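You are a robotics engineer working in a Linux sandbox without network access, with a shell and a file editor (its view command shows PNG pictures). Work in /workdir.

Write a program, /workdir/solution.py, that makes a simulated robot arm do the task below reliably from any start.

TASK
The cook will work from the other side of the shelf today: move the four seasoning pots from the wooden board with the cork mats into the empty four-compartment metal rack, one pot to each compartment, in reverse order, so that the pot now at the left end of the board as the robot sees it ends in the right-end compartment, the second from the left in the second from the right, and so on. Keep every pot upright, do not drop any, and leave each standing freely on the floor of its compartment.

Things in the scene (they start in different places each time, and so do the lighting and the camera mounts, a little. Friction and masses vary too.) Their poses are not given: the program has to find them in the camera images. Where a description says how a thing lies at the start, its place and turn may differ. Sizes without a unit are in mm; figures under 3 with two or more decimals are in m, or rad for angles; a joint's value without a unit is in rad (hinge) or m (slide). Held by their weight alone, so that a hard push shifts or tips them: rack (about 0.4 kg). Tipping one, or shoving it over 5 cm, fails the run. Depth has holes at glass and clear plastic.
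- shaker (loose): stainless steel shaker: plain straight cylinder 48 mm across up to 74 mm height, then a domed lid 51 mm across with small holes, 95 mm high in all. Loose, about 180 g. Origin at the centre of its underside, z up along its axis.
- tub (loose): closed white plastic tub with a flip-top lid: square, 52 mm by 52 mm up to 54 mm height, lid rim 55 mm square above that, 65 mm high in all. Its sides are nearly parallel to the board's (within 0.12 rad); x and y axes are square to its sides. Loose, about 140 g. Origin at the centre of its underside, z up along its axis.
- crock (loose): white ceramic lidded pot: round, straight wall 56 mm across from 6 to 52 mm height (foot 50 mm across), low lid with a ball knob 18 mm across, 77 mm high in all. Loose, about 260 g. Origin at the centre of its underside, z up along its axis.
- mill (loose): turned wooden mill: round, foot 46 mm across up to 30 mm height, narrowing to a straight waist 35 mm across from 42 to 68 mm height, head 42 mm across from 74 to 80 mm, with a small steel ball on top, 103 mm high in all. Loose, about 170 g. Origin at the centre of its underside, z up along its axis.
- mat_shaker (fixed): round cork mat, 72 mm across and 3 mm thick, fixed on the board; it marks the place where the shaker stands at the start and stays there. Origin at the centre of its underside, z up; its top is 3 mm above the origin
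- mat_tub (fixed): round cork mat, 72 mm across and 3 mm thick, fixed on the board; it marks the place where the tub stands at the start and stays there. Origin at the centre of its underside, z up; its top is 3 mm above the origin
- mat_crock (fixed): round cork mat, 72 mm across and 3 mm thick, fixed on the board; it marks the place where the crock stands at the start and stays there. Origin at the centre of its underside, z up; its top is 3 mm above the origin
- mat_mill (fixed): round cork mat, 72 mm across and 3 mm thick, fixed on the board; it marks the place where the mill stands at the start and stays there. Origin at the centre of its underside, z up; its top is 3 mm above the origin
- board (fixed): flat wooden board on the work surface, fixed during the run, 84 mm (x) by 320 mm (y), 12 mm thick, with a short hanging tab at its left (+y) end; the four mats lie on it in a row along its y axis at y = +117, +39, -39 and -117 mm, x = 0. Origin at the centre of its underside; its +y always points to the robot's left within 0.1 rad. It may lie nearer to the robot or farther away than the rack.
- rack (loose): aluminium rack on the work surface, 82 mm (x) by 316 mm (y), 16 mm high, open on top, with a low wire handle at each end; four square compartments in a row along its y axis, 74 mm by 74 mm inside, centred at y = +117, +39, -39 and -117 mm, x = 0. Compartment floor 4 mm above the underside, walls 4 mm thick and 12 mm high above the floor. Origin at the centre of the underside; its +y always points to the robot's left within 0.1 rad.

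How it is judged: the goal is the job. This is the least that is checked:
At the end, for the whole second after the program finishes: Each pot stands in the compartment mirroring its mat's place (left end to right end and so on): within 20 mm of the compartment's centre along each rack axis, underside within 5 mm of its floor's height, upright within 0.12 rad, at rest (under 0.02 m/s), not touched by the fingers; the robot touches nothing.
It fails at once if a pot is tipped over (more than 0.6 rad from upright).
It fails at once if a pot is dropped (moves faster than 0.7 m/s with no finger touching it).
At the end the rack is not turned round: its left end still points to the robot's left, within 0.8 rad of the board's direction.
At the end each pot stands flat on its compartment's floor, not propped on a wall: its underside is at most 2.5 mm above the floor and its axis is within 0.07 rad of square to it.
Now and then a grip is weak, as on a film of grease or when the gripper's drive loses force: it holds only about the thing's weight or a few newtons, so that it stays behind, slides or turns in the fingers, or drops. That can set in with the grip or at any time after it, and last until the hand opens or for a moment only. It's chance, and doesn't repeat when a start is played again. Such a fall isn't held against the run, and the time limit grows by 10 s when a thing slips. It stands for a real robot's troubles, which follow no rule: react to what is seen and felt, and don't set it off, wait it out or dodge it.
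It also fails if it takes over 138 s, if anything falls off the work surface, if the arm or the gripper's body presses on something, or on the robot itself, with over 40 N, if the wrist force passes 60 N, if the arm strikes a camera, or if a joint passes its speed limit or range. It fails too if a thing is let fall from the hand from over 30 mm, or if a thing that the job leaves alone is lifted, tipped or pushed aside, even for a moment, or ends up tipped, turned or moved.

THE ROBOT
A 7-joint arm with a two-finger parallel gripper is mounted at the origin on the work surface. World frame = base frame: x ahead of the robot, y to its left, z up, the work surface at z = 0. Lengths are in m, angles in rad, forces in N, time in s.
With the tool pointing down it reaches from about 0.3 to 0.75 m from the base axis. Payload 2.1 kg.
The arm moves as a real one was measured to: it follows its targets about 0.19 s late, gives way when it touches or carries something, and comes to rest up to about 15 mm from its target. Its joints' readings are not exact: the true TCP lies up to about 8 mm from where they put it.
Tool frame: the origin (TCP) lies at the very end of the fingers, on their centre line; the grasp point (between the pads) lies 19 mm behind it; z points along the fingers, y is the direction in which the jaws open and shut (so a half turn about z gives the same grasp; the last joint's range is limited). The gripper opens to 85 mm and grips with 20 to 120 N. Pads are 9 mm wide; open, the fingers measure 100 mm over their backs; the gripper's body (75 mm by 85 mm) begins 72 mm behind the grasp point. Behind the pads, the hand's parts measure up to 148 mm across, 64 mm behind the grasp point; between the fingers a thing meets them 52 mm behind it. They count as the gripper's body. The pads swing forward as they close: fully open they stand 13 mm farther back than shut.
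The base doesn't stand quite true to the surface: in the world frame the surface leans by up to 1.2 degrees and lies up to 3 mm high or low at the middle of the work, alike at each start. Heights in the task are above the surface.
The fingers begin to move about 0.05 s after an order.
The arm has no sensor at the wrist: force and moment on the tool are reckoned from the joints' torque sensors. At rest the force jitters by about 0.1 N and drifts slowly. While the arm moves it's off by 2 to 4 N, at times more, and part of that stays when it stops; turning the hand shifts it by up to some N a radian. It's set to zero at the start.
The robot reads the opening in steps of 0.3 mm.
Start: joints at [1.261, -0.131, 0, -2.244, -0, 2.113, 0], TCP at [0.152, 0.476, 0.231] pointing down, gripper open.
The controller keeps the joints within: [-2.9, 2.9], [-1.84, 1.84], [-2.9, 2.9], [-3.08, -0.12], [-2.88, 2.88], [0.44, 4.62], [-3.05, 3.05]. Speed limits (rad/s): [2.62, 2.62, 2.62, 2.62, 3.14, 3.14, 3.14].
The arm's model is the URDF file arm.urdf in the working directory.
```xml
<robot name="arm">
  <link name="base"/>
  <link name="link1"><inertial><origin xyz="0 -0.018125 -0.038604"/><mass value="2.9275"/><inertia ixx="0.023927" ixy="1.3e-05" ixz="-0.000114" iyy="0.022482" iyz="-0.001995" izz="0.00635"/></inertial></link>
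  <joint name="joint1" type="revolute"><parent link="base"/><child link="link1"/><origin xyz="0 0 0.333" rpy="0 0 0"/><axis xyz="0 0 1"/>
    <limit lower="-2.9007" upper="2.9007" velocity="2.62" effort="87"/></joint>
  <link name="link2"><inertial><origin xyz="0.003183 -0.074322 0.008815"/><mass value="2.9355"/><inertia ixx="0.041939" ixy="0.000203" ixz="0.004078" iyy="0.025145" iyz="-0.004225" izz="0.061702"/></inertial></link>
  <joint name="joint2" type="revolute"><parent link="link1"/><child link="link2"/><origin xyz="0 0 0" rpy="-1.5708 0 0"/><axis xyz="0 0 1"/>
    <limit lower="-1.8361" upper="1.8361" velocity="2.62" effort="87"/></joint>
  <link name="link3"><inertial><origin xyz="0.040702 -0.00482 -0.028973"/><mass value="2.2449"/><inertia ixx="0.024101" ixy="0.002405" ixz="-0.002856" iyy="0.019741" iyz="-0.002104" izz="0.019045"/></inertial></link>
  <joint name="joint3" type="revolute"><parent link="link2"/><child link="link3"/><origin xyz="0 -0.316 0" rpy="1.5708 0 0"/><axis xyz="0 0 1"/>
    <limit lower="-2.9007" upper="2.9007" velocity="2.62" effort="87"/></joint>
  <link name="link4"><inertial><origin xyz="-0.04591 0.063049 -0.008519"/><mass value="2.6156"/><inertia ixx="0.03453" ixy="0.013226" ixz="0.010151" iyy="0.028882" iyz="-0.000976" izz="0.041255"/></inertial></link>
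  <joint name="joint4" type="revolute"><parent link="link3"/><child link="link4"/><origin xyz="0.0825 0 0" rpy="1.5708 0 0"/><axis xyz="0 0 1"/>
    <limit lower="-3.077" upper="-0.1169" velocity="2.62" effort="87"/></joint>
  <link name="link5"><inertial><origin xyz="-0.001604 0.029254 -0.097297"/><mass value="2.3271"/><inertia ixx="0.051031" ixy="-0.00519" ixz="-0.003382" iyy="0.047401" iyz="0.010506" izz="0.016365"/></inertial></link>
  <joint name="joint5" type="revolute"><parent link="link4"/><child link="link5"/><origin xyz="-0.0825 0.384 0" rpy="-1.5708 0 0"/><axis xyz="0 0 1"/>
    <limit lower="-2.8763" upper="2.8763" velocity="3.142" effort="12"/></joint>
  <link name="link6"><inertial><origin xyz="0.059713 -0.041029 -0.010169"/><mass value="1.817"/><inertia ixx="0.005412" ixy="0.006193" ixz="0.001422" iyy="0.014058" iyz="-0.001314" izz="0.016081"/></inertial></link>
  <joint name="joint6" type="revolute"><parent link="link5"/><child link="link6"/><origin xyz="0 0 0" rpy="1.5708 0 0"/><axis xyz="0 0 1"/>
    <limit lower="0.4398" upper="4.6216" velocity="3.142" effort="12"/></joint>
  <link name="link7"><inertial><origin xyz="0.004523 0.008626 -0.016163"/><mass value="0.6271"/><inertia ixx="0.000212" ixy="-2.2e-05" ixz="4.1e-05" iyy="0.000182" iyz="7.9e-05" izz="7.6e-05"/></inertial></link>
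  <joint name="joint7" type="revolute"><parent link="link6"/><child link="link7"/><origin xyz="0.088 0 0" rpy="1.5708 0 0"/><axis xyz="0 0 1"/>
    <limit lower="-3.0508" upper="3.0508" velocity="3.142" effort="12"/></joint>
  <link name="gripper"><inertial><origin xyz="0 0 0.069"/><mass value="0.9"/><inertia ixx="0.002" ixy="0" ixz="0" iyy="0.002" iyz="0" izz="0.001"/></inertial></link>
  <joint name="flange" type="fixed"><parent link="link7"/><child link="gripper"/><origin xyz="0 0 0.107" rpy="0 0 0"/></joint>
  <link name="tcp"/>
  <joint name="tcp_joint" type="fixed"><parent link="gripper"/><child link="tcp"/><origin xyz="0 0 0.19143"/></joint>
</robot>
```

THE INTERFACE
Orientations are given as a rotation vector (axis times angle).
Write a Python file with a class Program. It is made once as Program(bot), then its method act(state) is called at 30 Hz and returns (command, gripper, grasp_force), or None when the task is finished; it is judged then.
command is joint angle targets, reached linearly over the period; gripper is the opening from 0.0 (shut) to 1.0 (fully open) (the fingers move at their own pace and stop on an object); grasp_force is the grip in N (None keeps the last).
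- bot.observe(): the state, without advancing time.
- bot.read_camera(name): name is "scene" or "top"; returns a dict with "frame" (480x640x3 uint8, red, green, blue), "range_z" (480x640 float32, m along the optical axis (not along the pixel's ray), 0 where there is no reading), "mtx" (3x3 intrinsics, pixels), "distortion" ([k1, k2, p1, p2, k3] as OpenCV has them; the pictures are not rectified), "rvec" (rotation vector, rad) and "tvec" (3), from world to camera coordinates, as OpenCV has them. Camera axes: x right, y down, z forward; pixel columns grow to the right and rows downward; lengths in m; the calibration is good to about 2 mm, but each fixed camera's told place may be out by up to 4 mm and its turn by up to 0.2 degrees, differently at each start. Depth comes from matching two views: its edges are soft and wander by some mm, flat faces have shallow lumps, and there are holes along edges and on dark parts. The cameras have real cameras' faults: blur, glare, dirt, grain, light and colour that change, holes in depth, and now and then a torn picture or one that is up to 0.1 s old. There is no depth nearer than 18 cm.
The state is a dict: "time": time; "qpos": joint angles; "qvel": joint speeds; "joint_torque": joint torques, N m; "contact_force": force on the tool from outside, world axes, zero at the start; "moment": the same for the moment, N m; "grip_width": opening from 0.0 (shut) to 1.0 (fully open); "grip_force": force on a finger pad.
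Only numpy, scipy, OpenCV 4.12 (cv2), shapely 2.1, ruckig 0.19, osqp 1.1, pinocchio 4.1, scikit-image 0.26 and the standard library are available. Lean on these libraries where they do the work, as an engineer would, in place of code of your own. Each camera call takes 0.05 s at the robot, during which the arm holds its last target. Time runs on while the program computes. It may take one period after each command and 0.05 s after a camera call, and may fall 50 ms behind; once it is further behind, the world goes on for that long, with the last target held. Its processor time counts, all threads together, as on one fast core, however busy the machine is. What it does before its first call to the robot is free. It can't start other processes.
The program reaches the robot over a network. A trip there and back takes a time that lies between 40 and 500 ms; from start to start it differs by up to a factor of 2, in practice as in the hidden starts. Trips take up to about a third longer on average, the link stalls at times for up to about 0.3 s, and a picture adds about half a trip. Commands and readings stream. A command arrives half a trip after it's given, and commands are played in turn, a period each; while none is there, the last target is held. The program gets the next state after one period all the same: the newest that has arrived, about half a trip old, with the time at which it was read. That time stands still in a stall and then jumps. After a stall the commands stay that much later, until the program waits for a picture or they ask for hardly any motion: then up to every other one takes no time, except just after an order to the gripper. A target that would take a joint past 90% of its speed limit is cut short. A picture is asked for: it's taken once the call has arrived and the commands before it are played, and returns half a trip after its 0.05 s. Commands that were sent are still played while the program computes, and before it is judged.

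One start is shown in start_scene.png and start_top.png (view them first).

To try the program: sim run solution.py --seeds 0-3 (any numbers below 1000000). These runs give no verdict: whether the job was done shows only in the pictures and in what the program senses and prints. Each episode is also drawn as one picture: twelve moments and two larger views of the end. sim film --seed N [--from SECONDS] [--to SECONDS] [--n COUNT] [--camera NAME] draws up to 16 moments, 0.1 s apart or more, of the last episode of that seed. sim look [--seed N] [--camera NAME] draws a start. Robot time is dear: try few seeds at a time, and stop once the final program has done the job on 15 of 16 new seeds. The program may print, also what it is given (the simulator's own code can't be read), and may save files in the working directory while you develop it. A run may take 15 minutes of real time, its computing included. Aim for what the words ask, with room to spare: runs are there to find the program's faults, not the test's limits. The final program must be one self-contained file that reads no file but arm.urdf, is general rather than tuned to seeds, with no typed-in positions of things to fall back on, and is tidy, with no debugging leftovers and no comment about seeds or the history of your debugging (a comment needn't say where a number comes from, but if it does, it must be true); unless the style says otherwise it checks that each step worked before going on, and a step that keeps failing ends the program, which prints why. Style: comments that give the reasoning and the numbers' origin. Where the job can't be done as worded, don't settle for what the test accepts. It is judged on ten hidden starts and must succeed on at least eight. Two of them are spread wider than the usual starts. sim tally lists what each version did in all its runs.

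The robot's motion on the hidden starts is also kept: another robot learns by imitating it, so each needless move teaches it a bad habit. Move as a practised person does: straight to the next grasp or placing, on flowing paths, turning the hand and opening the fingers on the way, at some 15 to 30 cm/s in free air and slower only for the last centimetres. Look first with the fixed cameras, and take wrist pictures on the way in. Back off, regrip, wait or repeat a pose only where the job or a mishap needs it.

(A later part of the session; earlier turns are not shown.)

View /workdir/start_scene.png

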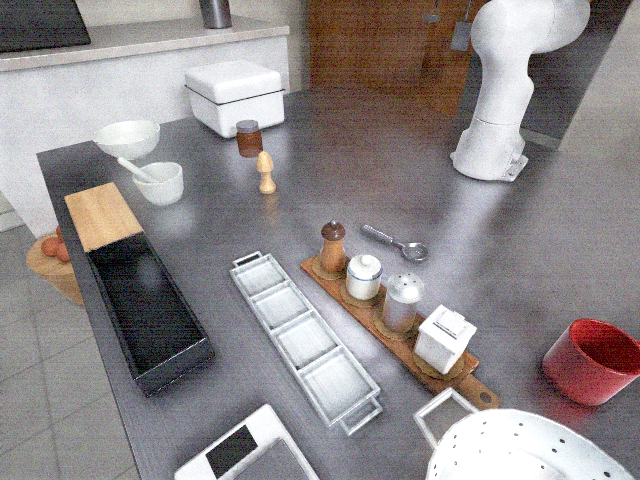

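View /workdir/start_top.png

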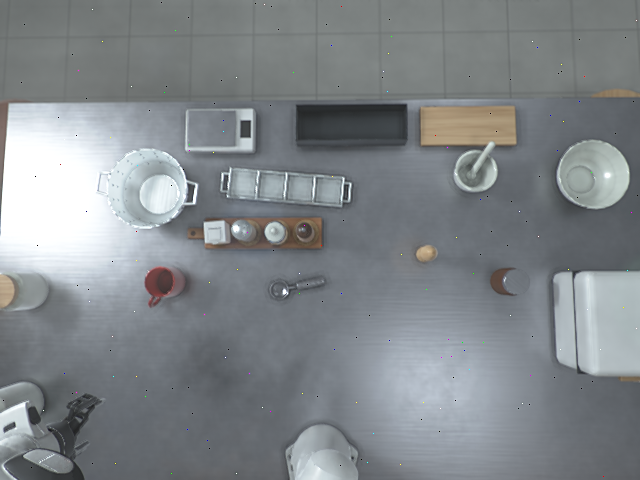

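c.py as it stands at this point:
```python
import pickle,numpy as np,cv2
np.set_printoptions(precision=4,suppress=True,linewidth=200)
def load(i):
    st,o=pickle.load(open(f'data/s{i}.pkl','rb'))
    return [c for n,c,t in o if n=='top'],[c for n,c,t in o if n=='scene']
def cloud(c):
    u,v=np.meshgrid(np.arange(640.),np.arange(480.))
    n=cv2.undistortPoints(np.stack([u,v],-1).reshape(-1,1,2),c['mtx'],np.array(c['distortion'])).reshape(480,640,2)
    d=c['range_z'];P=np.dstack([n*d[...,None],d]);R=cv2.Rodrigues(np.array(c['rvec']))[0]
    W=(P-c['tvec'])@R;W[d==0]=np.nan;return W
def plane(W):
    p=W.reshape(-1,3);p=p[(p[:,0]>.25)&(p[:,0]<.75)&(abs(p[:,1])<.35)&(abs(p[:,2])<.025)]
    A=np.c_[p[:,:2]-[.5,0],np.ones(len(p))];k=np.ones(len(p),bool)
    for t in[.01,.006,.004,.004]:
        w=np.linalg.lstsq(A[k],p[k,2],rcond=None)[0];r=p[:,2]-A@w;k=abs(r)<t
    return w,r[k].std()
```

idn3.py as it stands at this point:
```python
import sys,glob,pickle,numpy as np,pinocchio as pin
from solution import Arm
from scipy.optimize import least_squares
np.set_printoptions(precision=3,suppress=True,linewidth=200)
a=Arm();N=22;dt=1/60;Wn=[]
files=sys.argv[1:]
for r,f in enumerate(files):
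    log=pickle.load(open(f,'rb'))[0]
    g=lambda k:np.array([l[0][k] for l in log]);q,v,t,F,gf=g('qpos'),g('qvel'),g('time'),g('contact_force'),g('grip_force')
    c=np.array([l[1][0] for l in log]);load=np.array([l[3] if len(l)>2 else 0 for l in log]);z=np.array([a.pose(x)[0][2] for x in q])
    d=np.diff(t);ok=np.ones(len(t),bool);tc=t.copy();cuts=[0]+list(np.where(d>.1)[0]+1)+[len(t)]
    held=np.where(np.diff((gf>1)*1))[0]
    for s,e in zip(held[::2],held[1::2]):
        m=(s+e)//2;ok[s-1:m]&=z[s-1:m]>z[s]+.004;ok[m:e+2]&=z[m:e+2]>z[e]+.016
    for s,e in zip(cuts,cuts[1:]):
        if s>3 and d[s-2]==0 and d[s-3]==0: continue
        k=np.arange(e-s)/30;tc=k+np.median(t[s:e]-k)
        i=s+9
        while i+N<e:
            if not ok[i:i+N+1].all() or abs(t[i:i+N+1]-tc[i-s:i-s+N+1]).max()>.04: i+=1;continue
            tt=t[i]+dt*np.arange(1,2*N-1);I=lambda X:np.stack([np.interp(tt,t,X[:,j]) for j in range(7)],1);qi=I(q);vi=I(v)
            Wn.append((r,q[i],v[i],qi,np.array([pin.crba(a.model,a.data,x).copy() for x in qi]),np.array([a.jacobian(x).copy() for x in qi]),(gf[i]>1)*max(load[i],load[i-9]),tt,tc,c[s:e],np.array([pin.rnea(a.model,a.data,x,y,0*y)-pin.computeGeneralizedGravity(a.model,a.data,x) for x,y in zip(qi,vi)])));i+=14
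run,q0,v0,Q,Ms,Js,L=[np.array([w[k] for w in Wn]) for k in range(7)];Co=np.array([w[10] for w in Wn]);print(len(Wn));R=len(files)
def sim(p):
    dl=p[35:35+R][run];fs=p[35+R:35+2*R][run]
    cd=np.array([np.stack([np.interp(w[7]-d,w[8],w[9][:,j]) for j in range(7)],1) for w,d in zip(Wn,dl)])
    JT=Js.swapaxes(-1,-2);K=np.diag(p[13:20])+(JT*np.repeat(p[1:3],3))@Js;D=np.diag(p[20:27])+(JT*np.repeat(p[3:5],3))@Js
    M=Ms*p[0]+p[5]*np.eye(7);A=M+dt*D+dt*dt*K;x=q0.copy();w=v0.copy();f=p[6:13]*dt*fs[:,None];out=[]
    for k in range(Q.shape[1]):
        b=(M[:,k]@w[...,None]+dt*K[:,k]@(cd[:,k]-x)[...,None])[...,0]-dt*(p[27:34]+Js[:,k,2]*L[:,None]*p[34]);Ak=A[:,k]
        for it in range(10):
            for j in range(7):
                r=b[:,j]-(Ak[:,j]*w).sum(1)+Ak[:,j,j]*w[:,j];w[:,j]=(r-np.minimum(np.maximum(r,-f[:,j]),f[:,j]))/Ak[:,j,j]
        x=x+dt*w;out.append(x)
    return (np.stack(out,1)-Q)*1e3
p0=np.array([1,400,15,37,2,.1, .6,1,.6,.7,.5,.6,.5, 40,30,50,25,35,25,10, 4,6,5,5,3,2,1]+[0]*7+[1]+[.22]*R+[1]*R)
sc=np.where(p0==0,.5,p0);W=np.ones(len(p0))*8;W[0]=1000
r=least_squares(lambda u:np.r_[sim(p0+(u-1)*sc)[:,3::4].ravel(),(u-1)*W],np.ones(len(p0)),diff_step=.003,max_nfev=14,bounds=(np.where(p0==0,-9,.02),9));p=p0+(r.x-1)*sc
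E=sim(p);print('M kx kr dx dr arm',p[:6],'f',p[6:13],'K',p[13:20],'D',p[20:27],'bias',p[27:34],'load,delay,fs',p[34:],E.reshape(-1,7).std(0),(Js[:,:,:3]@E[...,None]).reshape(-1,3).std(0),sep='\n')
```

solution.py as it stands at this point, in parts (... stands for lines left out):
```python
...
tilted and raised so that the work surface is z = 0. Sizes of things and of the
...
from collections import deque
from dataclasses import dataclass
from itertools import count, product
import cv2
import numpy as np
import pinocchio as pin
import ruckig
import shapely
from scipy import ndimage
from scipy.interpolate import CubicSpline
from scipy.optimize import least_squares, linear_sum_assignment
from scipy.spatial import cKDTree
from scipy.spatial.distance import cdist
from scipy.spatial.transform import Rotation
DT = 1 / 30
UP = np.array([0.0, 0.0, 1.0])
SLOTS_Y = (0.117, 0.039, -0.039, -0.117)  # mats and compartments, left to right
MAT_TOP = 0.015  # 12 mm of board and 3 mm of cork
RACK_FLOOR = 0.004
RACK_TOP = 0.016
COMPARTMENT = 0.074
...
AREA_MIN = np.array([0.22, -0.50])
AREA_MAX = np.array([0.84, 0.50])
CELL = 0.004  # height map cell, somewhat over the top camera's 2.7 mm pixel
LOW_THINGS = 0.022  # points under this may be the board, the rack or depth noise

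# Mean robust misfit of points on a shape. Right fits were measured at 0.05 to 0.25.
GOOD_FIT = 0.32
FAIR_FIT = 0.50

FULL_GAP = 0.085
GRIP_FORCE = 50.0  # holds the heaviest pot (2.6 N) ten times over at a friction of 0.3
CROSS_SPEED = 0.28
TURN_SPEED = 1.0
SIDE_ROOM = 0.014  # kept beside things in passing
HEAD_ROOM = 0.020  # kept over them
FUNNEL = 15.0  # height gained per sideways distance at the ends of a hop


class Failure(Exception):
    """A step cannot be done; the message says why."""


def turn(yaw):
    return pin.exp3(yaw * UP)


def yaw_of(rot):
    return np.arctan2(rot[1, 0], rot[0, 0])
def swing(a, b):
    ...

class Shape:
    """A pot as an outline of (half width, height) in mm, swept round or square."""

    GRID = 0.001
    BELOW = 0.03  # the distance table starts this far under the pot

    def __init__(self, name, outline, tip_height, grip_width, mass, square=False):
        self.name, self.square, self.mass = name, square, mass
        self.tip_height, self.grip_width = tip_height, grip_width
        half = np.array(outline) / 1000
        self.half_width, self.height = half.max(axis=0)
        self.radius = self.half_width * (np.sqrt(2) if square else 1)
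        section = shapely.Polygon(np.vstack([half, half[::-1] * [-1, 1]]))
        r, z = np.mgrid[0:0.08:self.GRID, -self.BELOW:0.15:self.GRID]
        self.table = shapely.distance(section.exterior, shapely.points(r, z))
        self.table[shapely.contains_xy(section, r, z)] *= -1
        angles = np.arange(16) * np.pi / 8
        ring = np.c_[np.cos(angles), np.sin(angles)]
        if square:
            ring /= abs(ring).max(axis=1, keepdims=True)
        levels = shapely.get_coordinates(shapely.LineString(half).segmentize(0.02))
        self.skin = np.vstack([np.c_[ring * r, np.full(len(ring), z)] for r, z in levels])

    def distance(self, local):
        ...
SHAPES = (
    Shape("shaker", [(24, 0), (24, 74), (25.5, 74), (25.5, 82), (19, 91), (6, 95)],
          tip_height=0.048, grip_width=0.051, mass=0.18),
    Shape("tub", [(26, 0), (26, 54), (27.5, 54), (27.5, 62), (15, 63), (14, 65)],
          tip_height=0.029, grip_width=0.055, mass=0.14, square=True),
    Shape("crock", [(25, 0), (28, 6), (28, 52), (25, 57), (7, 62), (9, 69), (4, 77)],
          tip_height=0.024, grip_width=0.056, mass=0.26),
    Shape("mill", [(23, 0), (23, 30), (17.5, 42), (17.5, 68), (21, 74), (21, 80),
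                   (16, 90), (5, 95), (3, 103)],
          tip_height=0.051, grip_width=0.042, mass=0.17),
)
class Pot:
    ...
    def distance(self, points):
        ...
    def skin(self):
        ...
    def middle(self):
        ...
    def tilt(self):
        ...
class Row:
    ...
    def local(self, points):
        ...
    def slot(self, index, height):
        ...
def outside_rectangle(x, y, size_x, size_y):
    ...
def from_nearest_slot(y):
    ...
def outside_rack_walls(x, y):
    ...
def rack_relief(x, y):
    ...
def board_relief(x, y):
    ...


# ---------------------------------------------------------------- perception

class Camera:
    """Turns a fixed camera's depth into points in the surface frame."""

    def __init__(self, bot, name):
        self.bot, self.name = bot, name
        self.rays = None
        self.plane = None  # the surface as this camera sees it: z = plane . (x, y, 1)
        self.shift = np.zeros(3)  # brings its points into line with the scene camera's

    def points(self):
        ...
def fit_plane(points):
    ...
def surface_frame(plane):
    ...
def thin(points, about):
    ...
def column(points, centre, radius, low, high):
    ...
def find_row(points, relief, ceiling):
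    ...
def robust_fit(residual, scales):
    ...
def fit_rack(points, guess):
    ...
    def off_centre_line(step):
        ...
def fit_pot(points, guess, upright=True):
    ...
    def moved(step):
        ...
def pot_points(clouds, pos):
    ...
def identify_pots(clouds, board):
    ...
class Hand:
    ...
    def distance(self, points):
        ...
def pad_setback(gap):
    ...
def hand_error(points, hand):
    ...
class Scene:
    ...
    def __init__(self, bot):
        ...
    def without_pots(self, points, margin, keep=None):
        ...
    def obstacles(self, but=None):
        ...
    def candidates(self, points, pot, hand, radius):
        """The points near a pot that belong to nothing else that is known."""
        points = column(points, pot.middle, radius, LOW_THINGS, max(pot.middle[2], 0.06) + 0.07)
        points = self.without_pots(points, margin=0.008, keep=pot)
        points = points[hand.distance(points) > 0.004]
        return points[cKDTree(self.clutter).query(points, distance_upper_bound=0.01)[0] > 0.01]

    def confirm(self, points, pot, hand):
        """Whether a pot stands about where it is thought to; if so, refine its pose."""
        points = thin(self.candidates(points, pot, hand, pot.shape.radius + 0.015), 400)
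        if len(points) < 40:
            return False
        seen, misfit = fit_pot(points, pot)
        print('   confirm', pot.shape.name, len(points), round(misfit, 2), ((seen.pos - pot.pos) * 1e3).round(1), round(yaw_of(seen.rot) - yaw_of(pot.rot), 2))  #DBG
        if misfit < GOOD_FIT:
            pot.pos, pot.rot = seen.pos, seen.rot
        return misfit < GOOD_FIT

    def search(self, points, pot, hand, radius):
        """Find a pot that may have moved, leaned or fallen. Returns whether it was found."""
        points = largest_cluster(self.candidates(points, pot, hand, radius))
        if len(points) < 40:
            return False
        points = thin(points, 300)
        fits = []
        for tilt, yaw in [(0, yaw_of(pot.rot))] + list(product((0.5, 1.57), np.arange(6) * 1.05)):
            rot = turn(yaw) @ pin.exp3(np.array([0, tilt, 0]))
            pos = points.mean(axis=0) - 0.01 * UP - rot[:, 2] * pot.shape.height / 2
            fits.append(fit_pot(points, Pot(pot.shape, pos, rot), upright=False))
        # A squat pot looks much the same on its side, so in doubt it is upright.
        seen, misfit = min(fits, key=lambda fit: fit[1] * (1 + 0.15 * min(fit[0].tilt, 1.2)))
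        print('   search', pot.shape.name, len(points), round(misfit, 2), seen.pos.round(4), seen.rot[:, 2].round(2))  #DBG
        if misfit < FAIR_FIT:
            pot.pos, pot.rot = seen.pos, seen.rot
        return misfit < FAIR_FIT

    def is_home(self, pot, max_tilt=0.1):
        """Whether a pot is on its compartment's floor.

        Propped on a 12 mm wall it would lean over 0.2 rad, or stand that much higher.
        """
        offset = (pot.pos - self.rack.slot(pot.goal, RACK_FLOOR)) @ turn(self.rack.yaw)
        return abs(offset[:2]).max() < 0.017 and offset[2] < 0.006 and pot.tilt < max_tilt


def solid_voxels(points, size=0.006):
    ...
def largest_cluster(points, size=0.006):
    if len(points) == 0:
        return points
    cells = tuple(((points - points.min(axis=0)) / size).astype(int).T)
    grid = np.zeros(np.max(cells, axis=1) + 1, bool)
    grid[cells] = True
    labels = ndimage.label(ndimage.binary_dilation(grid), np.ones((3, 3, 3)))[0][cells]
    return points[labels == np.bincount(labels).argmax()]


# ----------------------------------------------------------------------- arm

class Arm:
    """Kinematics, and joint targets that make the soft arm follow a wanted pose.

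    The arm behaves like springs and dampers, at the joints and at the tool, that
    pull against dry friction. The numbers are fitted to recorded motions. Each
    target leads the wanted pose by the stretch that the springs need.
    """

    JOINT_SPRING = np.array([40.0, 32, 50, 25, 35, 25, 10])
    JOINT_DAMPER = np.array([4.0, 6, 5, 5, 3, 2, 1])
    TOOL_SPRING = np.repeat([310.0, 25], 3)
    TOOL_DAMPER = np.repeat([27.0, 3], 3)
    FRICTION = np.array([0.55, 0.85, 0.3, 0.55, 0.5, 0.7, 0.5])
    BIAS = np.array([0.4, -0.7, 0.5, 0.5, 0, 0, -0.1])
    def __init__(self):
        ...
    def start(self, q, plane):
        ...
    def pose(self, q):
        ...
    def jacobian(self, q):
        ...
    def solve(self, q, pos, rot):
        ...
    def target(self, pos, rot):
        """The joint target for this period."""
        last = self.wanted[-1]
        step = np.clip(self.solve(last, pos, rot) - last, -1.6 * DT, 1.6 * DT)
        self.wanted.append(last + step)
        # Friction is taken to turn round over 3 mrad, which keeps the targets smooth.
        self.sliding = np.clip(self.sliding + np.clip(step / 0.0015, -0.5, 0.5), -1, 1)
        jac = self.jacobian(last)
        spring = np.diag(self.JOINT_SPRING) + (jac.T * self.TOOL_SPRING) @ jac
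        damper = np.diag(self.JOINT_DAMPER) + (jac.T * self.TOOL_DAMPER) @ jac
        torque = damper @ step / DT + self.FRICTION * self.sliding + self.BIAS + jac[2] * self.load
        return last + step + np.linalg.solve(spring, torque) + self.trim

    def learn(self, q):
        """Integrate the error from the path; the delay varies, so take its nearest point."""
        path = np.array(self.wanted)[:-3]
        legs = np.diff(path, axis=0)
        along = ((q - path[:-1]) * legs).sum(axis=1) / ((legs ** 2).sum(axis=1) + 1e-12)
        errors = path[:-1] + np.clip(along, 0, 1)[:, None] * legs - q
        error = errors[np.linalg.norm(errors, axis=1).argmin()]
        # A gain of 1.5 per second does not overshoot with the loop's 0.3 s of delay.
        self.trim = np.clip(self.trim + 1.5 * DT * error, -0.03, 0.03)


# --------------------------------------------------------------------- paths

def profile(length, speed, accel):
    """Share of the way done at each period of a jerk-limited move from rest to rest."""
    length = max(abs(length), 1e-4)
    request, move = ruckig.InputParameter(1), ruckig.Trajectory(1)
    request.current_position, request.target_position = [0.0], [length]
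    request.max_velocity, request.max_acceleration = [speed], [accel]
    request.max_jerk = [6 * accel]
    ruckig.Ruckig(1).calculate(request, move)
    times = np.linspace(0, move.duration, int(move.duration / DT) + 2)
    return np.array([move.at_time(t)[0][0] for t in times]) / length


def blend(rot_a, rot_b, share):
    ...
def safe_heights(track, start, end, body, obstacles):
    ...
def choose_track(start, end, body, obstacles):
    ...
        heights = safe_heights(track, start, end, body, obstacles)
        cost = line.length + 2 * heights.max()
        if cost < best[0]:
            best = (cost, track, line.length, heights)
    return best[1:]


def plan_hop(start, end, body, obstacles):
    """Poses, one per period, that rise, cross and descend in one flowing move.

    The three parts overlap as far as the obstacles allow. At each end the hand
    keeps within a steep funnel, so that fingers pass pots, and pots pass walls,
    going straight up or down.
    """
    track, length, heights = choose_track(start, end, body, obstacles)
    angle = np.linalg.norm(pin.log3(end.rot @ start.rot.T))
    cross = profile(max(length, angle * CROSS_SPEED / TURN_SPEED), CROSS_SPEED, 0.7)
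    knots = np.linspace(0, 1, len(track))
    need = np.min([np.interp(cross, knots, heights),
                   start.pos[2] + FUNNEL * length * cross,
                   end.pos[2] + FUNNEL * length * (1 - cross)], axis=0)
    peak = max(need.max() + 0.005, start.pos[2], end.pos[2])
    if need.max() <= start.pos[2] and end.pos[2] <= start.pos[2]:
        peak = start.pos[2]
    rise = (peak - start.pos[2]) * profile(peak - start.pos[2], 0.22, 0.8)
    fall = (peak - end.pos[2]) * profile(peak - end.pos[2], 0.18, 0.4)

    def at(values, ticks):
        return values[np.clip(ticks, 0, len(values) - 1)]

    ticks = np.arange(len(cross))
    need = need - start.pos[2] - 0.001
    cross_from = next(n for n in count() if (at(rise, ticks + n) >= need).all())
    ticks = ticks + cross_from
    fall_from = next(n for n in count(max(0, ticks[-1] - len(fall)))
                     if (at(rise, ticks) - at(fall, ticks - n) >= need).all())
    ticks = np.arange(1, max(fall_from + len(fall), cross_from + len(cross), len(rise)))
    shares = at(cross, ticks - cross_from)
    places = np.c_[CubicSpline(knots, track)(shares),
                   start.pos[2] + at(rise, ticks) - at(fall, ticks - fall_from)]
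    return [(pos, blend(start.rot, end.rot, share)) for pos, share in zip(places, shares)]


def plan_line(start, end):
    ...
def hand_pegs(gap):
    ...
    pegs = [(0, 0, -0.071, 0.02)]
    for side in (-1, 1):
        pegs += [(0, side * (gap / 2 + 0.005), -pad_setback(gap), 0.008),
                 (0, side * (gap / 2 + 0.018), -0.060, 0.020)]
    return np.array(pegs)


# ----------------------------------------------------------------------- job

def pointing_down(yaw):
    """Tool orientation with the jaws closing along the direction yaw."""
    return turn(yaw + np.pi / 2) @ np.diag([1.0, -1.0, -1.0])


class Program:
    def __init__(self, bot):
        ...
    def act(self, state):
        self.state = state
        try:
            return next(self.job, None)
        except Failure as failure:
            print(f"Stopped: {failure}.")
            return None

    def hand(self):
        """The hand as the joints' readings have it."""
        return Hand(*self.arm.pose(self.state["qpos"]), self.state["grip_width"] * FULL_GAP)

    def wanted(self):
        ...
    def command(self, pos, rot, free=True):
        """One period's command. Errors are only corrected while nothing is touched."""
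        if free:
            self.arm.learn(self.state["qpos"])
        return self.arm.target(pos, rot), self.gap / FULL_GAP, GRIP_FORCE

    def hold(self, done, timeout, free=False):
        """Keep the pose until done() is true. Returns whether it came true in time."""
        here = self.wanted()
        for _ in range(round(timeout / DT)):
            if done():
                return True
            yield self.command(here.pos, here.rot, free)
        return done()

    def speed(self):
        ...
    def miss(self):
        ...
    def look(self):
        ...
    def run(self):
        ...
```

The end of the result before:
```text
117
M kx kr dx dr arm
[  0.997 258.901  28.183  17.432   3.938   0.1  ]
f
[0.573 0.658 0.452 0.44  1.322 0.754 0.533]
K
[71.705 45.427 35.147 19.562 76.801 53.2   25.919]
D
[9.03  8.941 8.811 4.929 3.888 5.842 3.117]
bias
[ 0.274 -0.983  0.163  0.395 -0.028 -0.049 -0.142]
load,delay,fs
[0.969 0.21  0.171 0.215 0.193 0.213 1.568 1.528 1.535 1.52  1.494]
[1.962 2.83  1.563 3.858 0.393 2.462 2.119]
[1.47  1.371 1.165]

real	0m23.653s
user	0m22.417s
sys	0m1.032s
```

```bash
cd /workdir; python3 - <<'E'
s=open('idn3.py').read()
s=s.replace("def sim(p):","from scipy.signal import lfilter\nG=np.array([[pin.computeGeneralizedGravity(a.model,a.data,x).copy() for x in w] for w in Q])\ndef sim(p):\n    X=p[35+R:];al=X[0]/(X[0]+1/30);flt=lambda c:lfilter([1-al],[1,-al],c-c[0])+c[0]")
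s=s.replace("fs=p[35+R:35+2*R][run]","fs=np.ones(len(run))").replace("w[9][:,j])","flt(w[9][:,j]))")
s=s.replace("        b=(M","        f=dt*(p[6:13]+X[1]*abs(G[:,k]))\n        b=(M").replace("*p[34]);","*p[34]+X[2]*G[:,k]*.03+X[3]*Js[:,k,2]+X[4]*Co[:,k]);")
s=s.replace("[.22]*R+[1]*R)","[.17]*R+[.04,.01,0,0,0])").replace("*8;W[0]","*4;W[0]").replace("max_nfev=14","max_nfev=40,loss='soft_l1',f_scale=3")
open('idn3.py','w').write(s)
E
time OMP_NUM_THREADS=1 python3 idn3.py data/probe.pkl data/log_*
```

```text
117
M kx kr dx dr arm
[  1.    281.711  32.282  18.77    4.335   0.123]
f
[0.722 0.205 0.654 0.213 2.54  1.143 0.946]
K
[ 57.131  43.884  37.214  23.785 101.502  51.371  30.435]
D
[7.548 8.798 8.    5.552 5.623 5.474 3.774]
bias
[ 0.302 -0.35   0.191  0.124 -0.051 -0.032 -0.148]
load,delay,fs
[0.867 0.21  0.169 0.211 0.191 0.21  0.001 0.027 0.63  0.319 0.903]
[1.575 2.636 1.267 3.493 0.301 2.283 1.989]
[1.472 1.075 1.367]

real	0m49.722s
user	0m47.767s
sys	0m1.916s
```

```bash
cd /workdir; cat > v.py <<'E'
from c import *
from solution import *
log,pics=pickle.load(open('data/probe.pkl','rb'));a=Arm()
class B:
    def read_camera(s,n): return s.c
b=B();cam=Camera(b,'scene');cam.plane=np.zeros(3)
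for s,t,st in pics:
    b.c=s;P=cam.points();p,R=a.pose(st['qpos']);L=(P-p)@R
    for lo,hi in((-.178,-.162),(-.162,-.145)):
        ring=column(L,np.zeros(2),.058,lo,hi)[:,:2]
        if len(ring)<30: continue
        c,m=robust_fit(lambda c:np.hypot(*(ring-c[:2]).T)-.0375-c[2],[.005]*3);c2,m=robust_fit(lambda c:np.hypot(*(ring-c[:2]).T)-.0375,[.005]*2)
        print(len(ring),(R[:2,:2]@c[:2]*1e3).round(1),round(c[2]*1e3,1),(R[:2,:2]@c2*1e3).round(1),round(m,2),end=' | ')
    print()
res={}
for i in range(12):
    T,S=load(i)
    class B2:
        k=0
        def read_camera(s,n): s.k+=1;return (T if n=='top' else S)[s.k%3]
    sc=Scene(B2());P=np.vstack([sc.side.points() for _ in range(3)])
    for p in sc.pots:
        q=pot_points([P],p.pos);d=p.distance(q);res.setdefault(p.shape.name,[]).append(np.c_[q[:,2]-p.pos[2],np.hypot(*(q-p.pos)[:,:2].T),d])
    print(i,[(sc.board.local(p.pos)[:2]*1e3-[0,SLOTS_Y[k]*1e3]).round().tolist() for k,p in enumerate(sc.pots)],len(sc.clutter))
for n,r in res.items():
    r=np.vstack(r)*1e3;print(n,[(z,round(float(np.median(r[k,1]))),round(float(np.median(r[k,2])),1)) for z in range(18,104,5) if (k:=abs(r[:,0]-z)<2.5).sum()>10])
E
python3 v.py
```

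```text
1057 [-3.5 -0.7] 1.2 [-2.3  0. ] 0.12 | 1003 [-2.4 -0.3] 0.2 [-2.2 -0.1] 0.09 | 
1475 [-1.9  0.2] -0.6 [-2.5 -0.3] 0.08 | 1429 [-1.8  0.5] -1.1 [-2.7 -0.4] 0.05 | 
1540 [-2.   0.1] -0.6 [-2.5 -0.3] 0.09 | 1384 [-2.2  0.4] -0.8 [-2.8 -0.2] 0.05 | 
1520 [-1.6  0.3] -0.9 [-2.3 -0.4] 0.09 | 1405 [-1.7  0.5] -1.1 [-2.6 -0.4] 0.05 | 
2015 [-1.4  0.4] -0.9 [-2.1 -0.3] 0.06 | 1873 [-1.9  0.3] -0.4 [-2.3 -0.1] 0.05 | 
459 [1.2 3.5] -4.0 [-1.5 -0.2] 0.13 | 477 [-0.7  1.2] -1.5 [-1.8 -0.1] 0.1 | 
558 [-1.2  2.1] -1.7 [-2.5  0.6] 0.12 | 530 [-0.4  2.4] -2.2 [-2.1  0.5] 0.11 | 
505 [-0.1  3. ] -2.8 [-2.2  0.6] 0.14 | 505 [-3.3 -0.1] 1.1 [-2.5  0.9] 0.11 | 
0 [[-5.0, -6.0], [-5.0, -4.0], [-2.0, -2.0], [-5.0, -7.0]] 3074
1 [[1.0, 1.0], [3.0, -6.0], [4.0, 0.0], [4.0, -5.0]] 2980
2 [[-7.0, -2.0], [-3.0, -1.0], [-2.0, -4.0], [-6.0, 1.0]] 3440
3 [[2.0, 3.0], [-2.0, 3.0], [-3.0, 0.0], [-4.0, 0.0]] 3252
4 [[-2.0, 5.0], [3.0, -1.0], [2.0, 6.0], [4.0, 4.0]] 2707
5 [[2.0, -4.0], [-1.0, -2.0], [6.0, -4.0], [-2.0, 7.0]] 2472
6 [[5.0, 1.0], [3.0, 4.0], [4.0, 2.0], [3.0, 2.0]] 2628
7 [[-4.0, -4.0], [-2.0, -3.0], [-2.0, 3.0], [0.0, -2.0]] 2977
8 [[3.0, 1.0], [2.0, 0.0], [4.0, 0.0], [-1.0, 1.0]] 2453
9 [[-5.0, 1.0], [-6.0, -3.0], [-9.0, -7.0], [-6.0, -4.0]] 2670
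10 [[-0.0, -1.0], [0.0, 3.0], [0.0, 5.0], [1.0, 1.0]] 2888
11 [[-1.0, 2.0], [2.0, -2.0], [2.0, 3.0], [-3.0, -3.0]] 2497
crock [(18, 28, 0.1), (23, 28, -0.0), (28, 28, 0.1), (33, 28, 0.1), (38, 28, 0.1), (43, 28, -0.1), (48, 28, -0.2), (53, 27, -0.5), (58, 21, 0.3), (63, 12, 1.2), (68, 8, -0.5), (73, 6, -0.1), (78, 4, -0.5)]
shaker [(18, 24, -0.3), (23, 24, -0.0), (28, 24, 0.0), (33, 24, 0.1), (38, 24, 0.1), (43, 24, 0.1), (48, 24, 0.1), (53, 24, -0.1), (58, 24, -0.0), (63, 24, -0.2), (68, 24, -0.2), (73, 25, 0.1), (78, 25, -0.3), (83, 24, -0.3), (88, 21, -0.3), (93, 13, 0.1), (98, 7, 1.5)]
tub [(18, 29, 0.3), (23, 29, 0.2), (28, 29, 0.3), (33, 30, 0.3), (38, 29, 0.2), (43, 29, 0.2), (48, 29, 0.1), (53, 29, -0.2), (58, 29, -1.3), (63, 19, -0.7), (68, 10, 1.0)]
mill [(18, 23, 0.2), (23, 23, 0.3), (28, 23, -0.1), (33, 21, -0.1), (38, 19, -0.2), (43, 18, 0.2), (48, 17, -0.1), (53, 18, 0.0), (58, 18, 0.2), (63, 18, 0.5), (68, 19, 0.7), (73, 20, -0.1), (78, 21, -0.3), (83, 19, -0.2), (88, 16, -0.9), (93, 9, -0.8), (98, 5, 0.7)]
```

```bash
cd /workdir; cat > job.py <<'E'
# ----------------------------------------------------------------------- job

def pointing_down(yaw):
    """Tool orientation with the jaws closing along the direction yaw."""
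    return turn(yaw + np.pi / 2) @ np.diag([1.0, -1.0, -1.0])


class Program:
    def __init__(self, bot):
        self.bot = bot
        self.arm = Arm()
        self.scene = self.state = None
        self.fresh = False  # whether the state is new, as it is not when the link stalls
        self.forces = deque(maxlen=45)
        self.gap = FULL_GAP  # ordered opening
        self.job = self.run()

    def act(self, state):
        self.fresh = self.state is None or state["time"] > self.state["time"]
        self.state = state
        self.forces.append(state["contact_force"])
        try:
            return next(self.job, None)
        except Failure as failure:
            print(f"Stopped: {failure}.")
            return None

    # ---- sensing

    def hand(self):
        """The hand as the joints' readings have it."""
        return Hand(*self.arm.pose(self.state["qpos"]), self.state["grip_width"] * FULL_GAP)

    def wanted(self):
        return Hand(*self.arm.pose(self.arm.wanted[-1]), self.gap)

    def miss(self):
        return self.hand().pos - self.wanted().pos

    def speed(self):
        return np.linalg.norm(self.arm.jacobian(self.state["qpos"])[:3] @ self.state["qvel"])

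    def bumped(self):
        """A force well over the 2 to 4 N by which the reading is off in motion."""
        return np.linalg.norm(self.forces[-1] - np.median(self.forces, axis=0)) > 14

    def look(self):
        """Take a scene picture, and correct the hand's and the rack's position by it."""
        points = self.scene.side.points()
        self.state = self.bot.observe()
        error = hand_error(points, self.hand())
        print('   hand', None if error is None else (error * 1e3).round(1), 'miss', (self.miss() * 1e3).round(1), 't', self.state['time'])  #DBG
        if error is not None:
            self.arm.offset = self.arm.offset + error
        self.scene.track_rack(points)
        return points

    # ---- moving

    def command(self, pos, rot, free=True):
        """One period's command. Errors are only corrected while nothing is touched."""
        if free and self.fresh:
            self.arm.learn(self.state["qpos"])
        return self.arm.target(pos, rot), self.gap / FULL_GAP, GRIP_FORCE

    def hold(self, done, timeout, free=False):
        """Keep the pose until done() is true. Returns whether it came true in time."""
        here = self.wanted()
        for _ in range(round(timeout / DT)):
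            yield self.command(here.pos, here.rot, free)
            if self.fresh and done():
                return True
        return False

    def come_to_rest(self):
        """Wait out the arm's delay, and then until it is still."""
        since = self.state["time"]
        yield from self.hold(lambda: self.state["time"] > since + 0.15 and self.speed() < 0.015, 1.2)

    def follow(self, path, alarm=lambda: False):
        """Play a path, or brake along it if alarm() comes true. Returns whether it ended."""
        for index, pose in enumerate(path):
            yield self.command(*pose)
            if alarm():
                break
        else:
            return True
        for place in index + np.cumsum(np.linspace(0.88, 0, 8)):
            if place < len(path) - 1:
                (pos_a, rot_a), (pos_b, rot_b) = path[int(place):int(place) + 2]
                share = place % 1
                yield self.command(pos_a + share * (pos_b - pos_a), blend(rot_a, rot_b, share), False)
        yield from self.come_to_rest()
        return False

    def rise(self, height):
        here = self.wanted()
        yield from self.follow(plan_line(here, Hand(here.pos + height * UP, here.rot, here.gap)))
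        yield from self.come_to_rest()

    def open_hand(self):
        """Open, and go on once the pads are clear; the rest of the way overlaps the rise."""
        clear = min(self.hand().gap + 0.005, FULL_GAP - 0.003)
        self.gap, self.arm.load = FULL_GAP, 0.0
        if not (yield from self.hold(lambda: self.hand().gap > clear, 2.0)):
            raise Failure("the gripper does not open")

    # ---- steps

    def choose_grasp(self, pot):
        """Along the pot's axis, with the jaws across the row unless something is in the way."""
        shape, obstacles = pot.shape, self.scene.obstacles(but=pot)
        lean = swing(UP, pot.rot[:, 2])
        if shape.square:
            yaws = yaw_of(lean.T @ pot.rot) % (np.pi / 2) - np.array([0, np.pi / 2])
        else:
            yaws = self.scene.board.yaw + np.arange(-4, 3) * np.pi / 8
        pos = pot.pos + pot.rot[:, 2] * (shape.tip_height - pad_setback(2 * shape.half_width))
        grasps = [Hand(pos, lean @ pointing_down(yaw), FULL_GAP) for yaw in sorted(yaws, key=abs)]
        return max(grasps, key=lambda grasp: min(grasp.distance(obstacles).min(), 0.008))

    def approach(self, pot, sight_hand):
        """Bring the open hand round a pot."""
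        grasp, pegs = self.choose_grasp(pot), hand_pegs(FULL_GAP)
        if sight_hand:
            # Camera and joints may disagree by over 10 mm, and the pads are only 9 mm
            # wide: measure the difference just before the tips pass the pot's top.
            over = Hand(np.r_[grasp.pos[:2], pot.skin()[:, 2].max()], grasp.rot, FULL_GAP)
            path = plan_hop(self.wanted(), over, pegs, self.scene.obstacles())
            if not (yield from self.follow(path, self.bumped)):
                raise Mishap("the hand met something on its way")
            yield from self.come_to_rest()
            self.look()
            path = plan_line(self.wanted(), grasp)
        else:
            path = plan_hop(self.wanted(), grasp, pegs, self.scene.obstacles())
        if not (yield from self.follow(path, self.bumped)):
            raise Mishap("the hand met something on its way")
        yield from self.hold(lambda: (abs(self.miss()) < [0.004, 0.003, 0.006]).all(), 1.0, True)
        if np.linalg.norm(self.miss()) > 0.010:
            raise Mishap("the hand did not get down round it")

    def grip(self, pot):
        """Close on a pot, and check width, force and where the pot then is."""
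        self.gap = 0.0
        firm = yield from self.hold(lambda: self.state["grip_force"] > 0.6 * GRIP_FORCE, 1.2)
        points = self.look()
        hand = self.hand()
        print(pot.shape.name, 'grip', round(hand.gap, 4), round(self.state['grip_force']), ((pot.pos - hand.pos) @ hand.rot * 1e3).round(1))  #DBG
        if not -0.016 < hand.gap - 2 * pot.shape.half_width < 0.004:
            raise Mishap(f"the fingers closed to {1000 * hand.gap:.0f} mm")
        # The jaws have centred the pot between them.
        pot.pos = pot.pos - hand.rot[:, 1] * ((pot.middle - hand.pos) @ hand.rot[:, 1])
        self.scene.confirm(points, pot, hand)
        return firm

    def carry(self, pot):
        """Take the held pot to its compartment and set it down, unless something is felt."""
        hand, rack = self.hand(), self.scene.rack
        held_pos, held_rot = (pot.pos - hand.pos) @ hand.rot, hand.rot.T @ pot.rot
        rot = pointing_down(rack.yaw)
        rot = swing(rot @ held_rot[:, 2], UP) @ rot
        # Aiming 3 mm under the floor seats the pot with a few newtons.
        end = Hand(rack.slot(pot.goal, RACK_FLOOR - 0.003) - rot @ held_pos, rot, hand.gap)
        body = np.vstack([hand_pegs(hand.gap), [*held_pos, pot.shape.radius]])
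        path = plan_hop(self.wanted(), end, body, self.scene.obstacles(but=pot), landing=True)
        grip_force = self.state["grip_force"]

        def alarm():
            clear = self.hand().pos[2] > max(hand.pos[2] + 0.005, end.pos[2] + 0.012)
            return (self.hand().gap < hand.gap - 0.004 or self.state["grip_force"] < grip_force / 4
                    or (clear and self.bumped()))

        self.arm.load = 9.81 * pot.shape.mass
        if (yield from self.follow(path, alarm)):
            yield from self.come_to_rest()
        else:  #DBG
            print('   ALARM', self.state['time'], self.hand().gap, self.state['grip_force'])  #DBG
        now = self.hand()
        pot.pos, pot.rot = now.pos + now.rot @ held_pos, now.rot @ held_rot

    def deliver(self, pot):
        """Carry the pot, and let go only when it is seen on its compartment's floor."""
        for _ in range(ATTEMPTS):
            yield from self.carry(pot)
            points = self.look()
            hand = self.hand()
            if hand.gap < 0.006:
                raise Mishap("it slipped out of the fingers")
            # Hidden from the camera, it is taken to sit in the fingers as it did.
            if not self.scene.confirm(points, pot, hand):
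                self.scene.search(points, pot, hand, radius=0.08)
            print('   DOWN', pot.shape.name, ((pot.pos - self.scene.rack.slot(pot.goal, RACK_FLOOR)) * 1e3).round(1), round(pot.tilt, 3), self.state['contact_force'].round(1))  #DBG
            if self.scene.is_home(pot):
                yield from self.open_hand()
                return
            print(f"The {pot.shape.name} is not down in its compartment yet; placing it again.")
        raise Failure(f"the {pot.shape.name} cannot be set down in its compartment")

    def transfer(self, pot, sight_hand):
        yield from self.approach(pot, sight_hand)
        for _ in range(ATTEMPTS):
            if (yield from self.grip(pot)):
                yield from self.deliver(pot)
                return
            print(f"The grip on the {pot.shape.name} is weak; gripping again.")
            yield from self.open_hand()
        raise Failure(f"the grip on the {pot.shape.name} stays weak")

    def find_again(self, pot):
        """Lift the open hand and look for a pot; draw the arm back only if it hides it."""
        yield from self.open_hand()
        yield from self.rise(max(0.14 - self.wanted().pos[2], 0.01))
        for attempt in range(ATTEMPTS):
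            if self.scene.relocate(self.look(), pot, self.hand(), with_top=attempt > 0):
                return
            if attempt == 0:
                here = self.wanted()
                back = np.r_[0.33 * here.pos[:2] / np.linalg.norm(here.pos[:2]), 0.25]
                yield from self.follow(plan_hop(here, Hand(back, here.rot, here.gap),
                                                hand_pegs(FULL_GAP), self.scene.obstacles()))
                yield from self.come_to_rest()
        raise Failure(f"the {pot.shape.name} is not to be found")

    def run(self):
        self.scene = scene = Scene(self.bot)
        # Each camera's view of the surface is some mm off; the nearer one's is less so.
        self.arm.start(self.state["qpos"], (2 * scene.side.plane + scene.top.plane) / 3)
        mishaps = Counter()
        sight_hand = True
        # From left to right, each pot has a free, low way to its compartment, and
        # is the nearest on the board to the scene camera when its turn comes.
        while pending := [pot for pot in scene.pots if not scene.is_home(pot)]:
            pot = pending[0]
            try:
                if pot.tilt > 0.7:
                    raise Failure(f"the {pot.shape.name} lies on its side")
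                yield from self.transfer(pot, sight_hand)
                sight_hand = False
            except Mishap as mishap:
                print(f"Mishap with the {pot.shape.name}: {mishap}.")
                mishaps[pot.goal] += 1
                if mishaps[pot.goal] >= ATTEMPTS:
                    raise Failure(f"moving the {pot.shape.name} keeps failing") from mishap
                yield from self.find_again(pot)
            if all(map(scene.is_home, scene.pots)):
                yield from self.rise(0.07)
                points = self.look()
                for pot in scene.pots:
                    if not scene.confirm(points, pot, self.hand()):
                        scene.search(points, pot, self.hand(), radius=0.06)
        print("All four pots stand in the rack, in reverse order.")
E
python3 - <<'E'
import re
s=open('solution.py').read()
s=s[:s.index("# ----------------------------------------------------------------------- job")]+open('job.py').read()
def rep(a,b):
    global s
    assert a in s,a
    s=s.replace(a,b)
def between(a,b,new):
    global s
    i=s.index(a);j=s.index(b,i);s=s[:i]+new+s[j:]
s=re.sub(r" grip_width=[\d.]+,","",s);rep("tip_height, grip_width, mass","tip_height, mass");rep("self.tip_height, self.grip_width = tip_height, grip_width","self.tip_height = tip_height")
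rep('''def turn(yaw)''','''class Mishap(Exception):
    """A step went wrong, and the pot has to be found and fetched again."""


def turn(yaw)''')
rep("FULL_GAP = 0.085\n","ATTEMPTS = 4  # at any one step, before the program gives up\nFULL_GAP = 0.085\n")
between("    JOINT_SPRING =","    def __init__",'''    JOINT_SPRING = np.array([57.0, 44, 37, 24, 60, 51, 30])
    JOINT_DAMPER = np.array([7.5, 8.8, 8.0, 5.5, 5.0, 5.5, 3.8])
    TOOL_SPRING = np.repeat([280.0, 32], 3)
    TOOL_DAMPER = np.repeat([19.0, 4.3], 3)
    FRICTION = np.array([0.72, 0.2, 0.65, 0.2, 1.2, 1.14, 0.95])
    BIAS = np.array([0.3, -0.35, 0.2, 0.12, 0, 0, -0.15])
    FRICTION_SHARE = 0.027  # friction and bias both grow with a joint's gravity load
    BIAS_SHARE = 0.024

''')
between("        last = self.wanted[-1]","    def learn",'''        before, q = self.wanted[-2], self.wanted[-1]
        step = np.clip(self.solve(q, pos, rot) - q, -JOINT_SPEED * DT, JOINT_SPEED * DT)
        self.wanted.append(q + step)
        speed, accel = (step + q - before) / (2 * DT), (step - q + before) / DT ** 2
        # Friction is taken to turn round over 3 mrad, which keeps the targets smooth.
        self.sliding = np.clip(self.sliding + np.clip(step / 0.0015, -0.7, 0.7), -1, 1)
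        gravity = pin.computeGeneralizedGravity(self.model, self.data, q).copy()
        inertia = pin.rnea(self.model, self.data, q, speed, np.clip(accel, -5, 5)) - gravity
        jac = self.jacobian(q)
        spring = np.diag(self.JOINT_SPRING) + (jac.T * self.TOOL_SPRING) @ jac
        damper = np.diag(self.JOINT_DAMPER) + (jac.T * self.TOOL_DAMPER) @ jac
        torque = (inertia + damper @ speed + jac[2] * self.load
                  + (self.FRICTION + self.FRICTION_SHARE * abs(gravity)) * self.sliding
                  + self.BIAS + self.BIAS_SHARE * gravity)
        return q + np.linalg.solve(spring, torque) + self.trim

''')
rep("TURN_SPEED = 1.0\n","TURN_SPEED = 1.0\nJOINT_SPEED = 1.5\n")
rep("A gain of 1.5 per","A gain of 1.2 per");rep("1.5 * DT * error","1.2 * DT * error")
rep("def plan_hop(start, end, body, obstacles):","def plan_hop(start, end, body, obstacles, landing=False):")
rep("profile(peak - end.pos[2], 0.18, 0.4)","profile(peak - end.pos[2], 0.2, 0.55, 0.007 * landing)")
between("def profile(","def blend",'''def profile(length, speed, accel, creep=0.0):
    """Share of the way done at each period of a jerk-limited move from rest to rest.

    The last stretch, of length creep, is done at the landing speed.
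    """
    length = max(abs(length), 1e-4)
    stages = [(length, 0.0, speed)]
    if 0 < creep < length / 2:
        stages = [(length - creep, LANDING_SPEED, speed), (length, 0.0, LANDING_SPEED)]
    request, moves = ruckig.InputParameter(1), []
    request.current_position = [0.0]
    request.max_acceleration, request.max_jerk = [accel], [6 * accel]
    for goal, end_speed, top_speed in stages:
        request.target_position, request.target_velocity = [goal], [end_speed]
        request.max_velocity = [top_speed]
        moves.append(ruckig.Trajectory(1))
        ruckig.Ruckig(1).calculate(request, moves[-1])
        request.current_position, request.current_velocity = [goal], [end_speed]
    switch, total = moves[0].duration, sum(move.duration for move in moves)
    return np.array([(moves[0].at_time(t) if t <= switch else moves[-1].at_time(t - switch))[0][0]
                     for t in np.linspace(0, total, int(total / DT) + 2)]) / length


''')
rep("CROSS_SPEED = 0.28\n","CROSS_SPEED = 0.28\nLANDING_SPEED = 0.03\n")
between("    def confirm(","    def search(",'''    def track_rack(self, points):
        """Follow the rack if it has been nudged."""
        points = points[(points[:, 2] > 0.008) & (points[:, 2] < 0.020)]
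        points = points[outside_rectangle(*self.rack.local(points).T[:2], 0.15, 0.39) < 0]
        points = points[outside_rectangle(*self.board.local(points).T[:2], 0.10, 0.42) > 0]
        points = thin(self.without_pots(points, margin=0.006), 600)
        if len(points) < 200:
            return

        def on_walls(rack, margin=0.004):
            return np.mean(outside_rack_walls(*rack.local(points).T[:2]) < margin)

        old, steps = self.rack, np.linspace(-0.03, 0.03, 7)
        guess = old
        if on_walls(old) < 0.6:
            guess = max((Row(old.x + x, old.y + y, old.yaw + yaw)
                         for x, y, yaw in product(steps, steps, 6 * steps)), key=on_walls)
        seen = fit_rack(points, fit_rack(points, guess))
        # The first fit saw the rack empty, so it stands unless this one is clearly better.
        if on_walls(seen, 0.001) > on_walls(old, 0.001) + 0.08:
            print('   RACK', round(on_walls(old), 2), round(on_walls(seen), 2), np.round([seen.x - old.x, seen.y - old.y, seen.yaw - old.yaw], 4))  #DBG
            self.rack = seen

    def confirm(self, points, pot, hand):
        """Whether a pot is seen about where it is thought to be; if so, refine its pose."""
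        points = thin(self.candidates(points, pot, hand, pot.shape.radius + 0.015), 400)
        if len(points) < 120:
            return False
        seen, misfit = fit_pot(points, pot)
        # Height and lean are known better than one picture shows them, unless the
        # pot has slid or turned, in which case freeing them fits far better.
        loose, loose_misfit = fit_pot(points, seen, upright=False)
        print('   confirm', pot.shape.name, len(points), round(misfit, 2), round(loose_misfit / misfit, 2), ((seen.pos - pot.pos) * 1e3).round(1), 'loose', round((loose.pos - seen.pos)[2] * 1e3, 1), round(loose.tilt, 2))  #DBG
        if loose_misfit < 0.6 * misfit and abs(loose.skin() - seen.skin()).max() > 0.004:
            seen, misfit = loose, loose_misfit
        if misfit < GOOD_FIT:
            pot.pos, pot.rot = seen.pos, seen.rot
        return misfit < GOOD_FIT

''')
rep('''        if len(points) < 40:
            return False
        points = thin(points, 300)''','''        if len(points) < 120:
            return False
        points = thin(points, 300)''')
rep("    def is_home(self, pot, max_tilt=0.1):",'''    def relocate(self, points, pot, hand, with_top):
        """Find a lost pot anywhere on its way, after checking those it may have knocked."""
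        if with_top:
            points = np.vstack([points, self.top.points()])
        return self.search(points, pot, hand, radius=0.35)

    def is_home(self, pot):''');rep("pot.tilt < max_tilt","pot.tilt < 0.14")
open('solution.py','w').write(s)
E
mkdir -p old; mv data/log_* old; cat solution.py logtail.py > dev.py; sim run dev.py --seeds 0-3
```

```text
seed 0: stopped at 0.68 s: the program stopped with an error, or used up its computing time (0.68 s, 0.05 s of it while the program computed)
  peaks (forces smoothed over 0.04 s; joint_speed as a share of its limit): {'wrist_N': 0.03, 'joint_speed': 0.0}
  printed:
    Traceback (most recent call last):
      File "/workdir/dev.py", line 978, in act
        r=super().act(st)
      File "/workdir/dev.py", line 741, in act
        return next(self.job, None)
      File "/workdir/dev.py", line 947, in run
        mishaps = Counter()
                  ^^^^^^^
    NameError: name 'Counter' is not defined. Did you mean: 'count'?
seed 1: stopped at 0.72 s: the program stopped with an error, or used up its computing time (0.72 s)
  peaks (forces smoothed over 0.04 s; joint_speed as a share of its limit): {'wrist_N': 0.03, 'joint_speed': 0.0}
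  printed:
    Traceback (most recent call last):
      File "/workdir/dev.py", line 978, in act
        r=super().act(st)
      File "/workdir/dev.py", line 741, in act
        return next(self.job, None)
      File "/workdir/dev.py", line 947, in run
        mishaps = Counter()
                  ^^^^^^^
    NameError: name 'Counter' is not defined. Did you mean: 'count'?
seed 2: stopped at 0.79 s: the program stopped with an error, or used up its computing time (0.79 s)
  peaks (forces smoothed over 0.04 s; joint_speed as a share of its limit): {'wrist_N': 0.03, 'joint_speed': 0.0}
  printed:
    Traceback (most recent call last):
      File "/workdir/dev.py", line 978, in act
        r=super().act(st)
      File "/workdir/dev.py", line 741, in act
        return next(self.job, None)
      File "/workdir/dev.py", line 947, in run
        mishaps = Counter()
                  ^^^^^^^
    NameError: name 'Counter' is not defined. Did you mean: 'count'?
seed 3: stopped at 0.54 s: the program stopped with an error, or used up its computing time (0.54 s)
  peaks (forces smoothed over 0.04 s; joint_speed as a share of its limit): {'wrist_N': 0.03, 'joint_speed': 0.0}
  printed:
    Traceback (most recent call last):
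      File "/workdir/dev.py", line 978, in act
        r=super().act(st)
      File "/workdir/dev.py", line 741, in act
        return next(self.job, None)
      File "/workdir/dev.py", line 947, in run
        mishaps = Counter()
                  ^^^^^^^
    NameError: name 'Counter' is not defined. Did you mean: 'count'?
4 run
```

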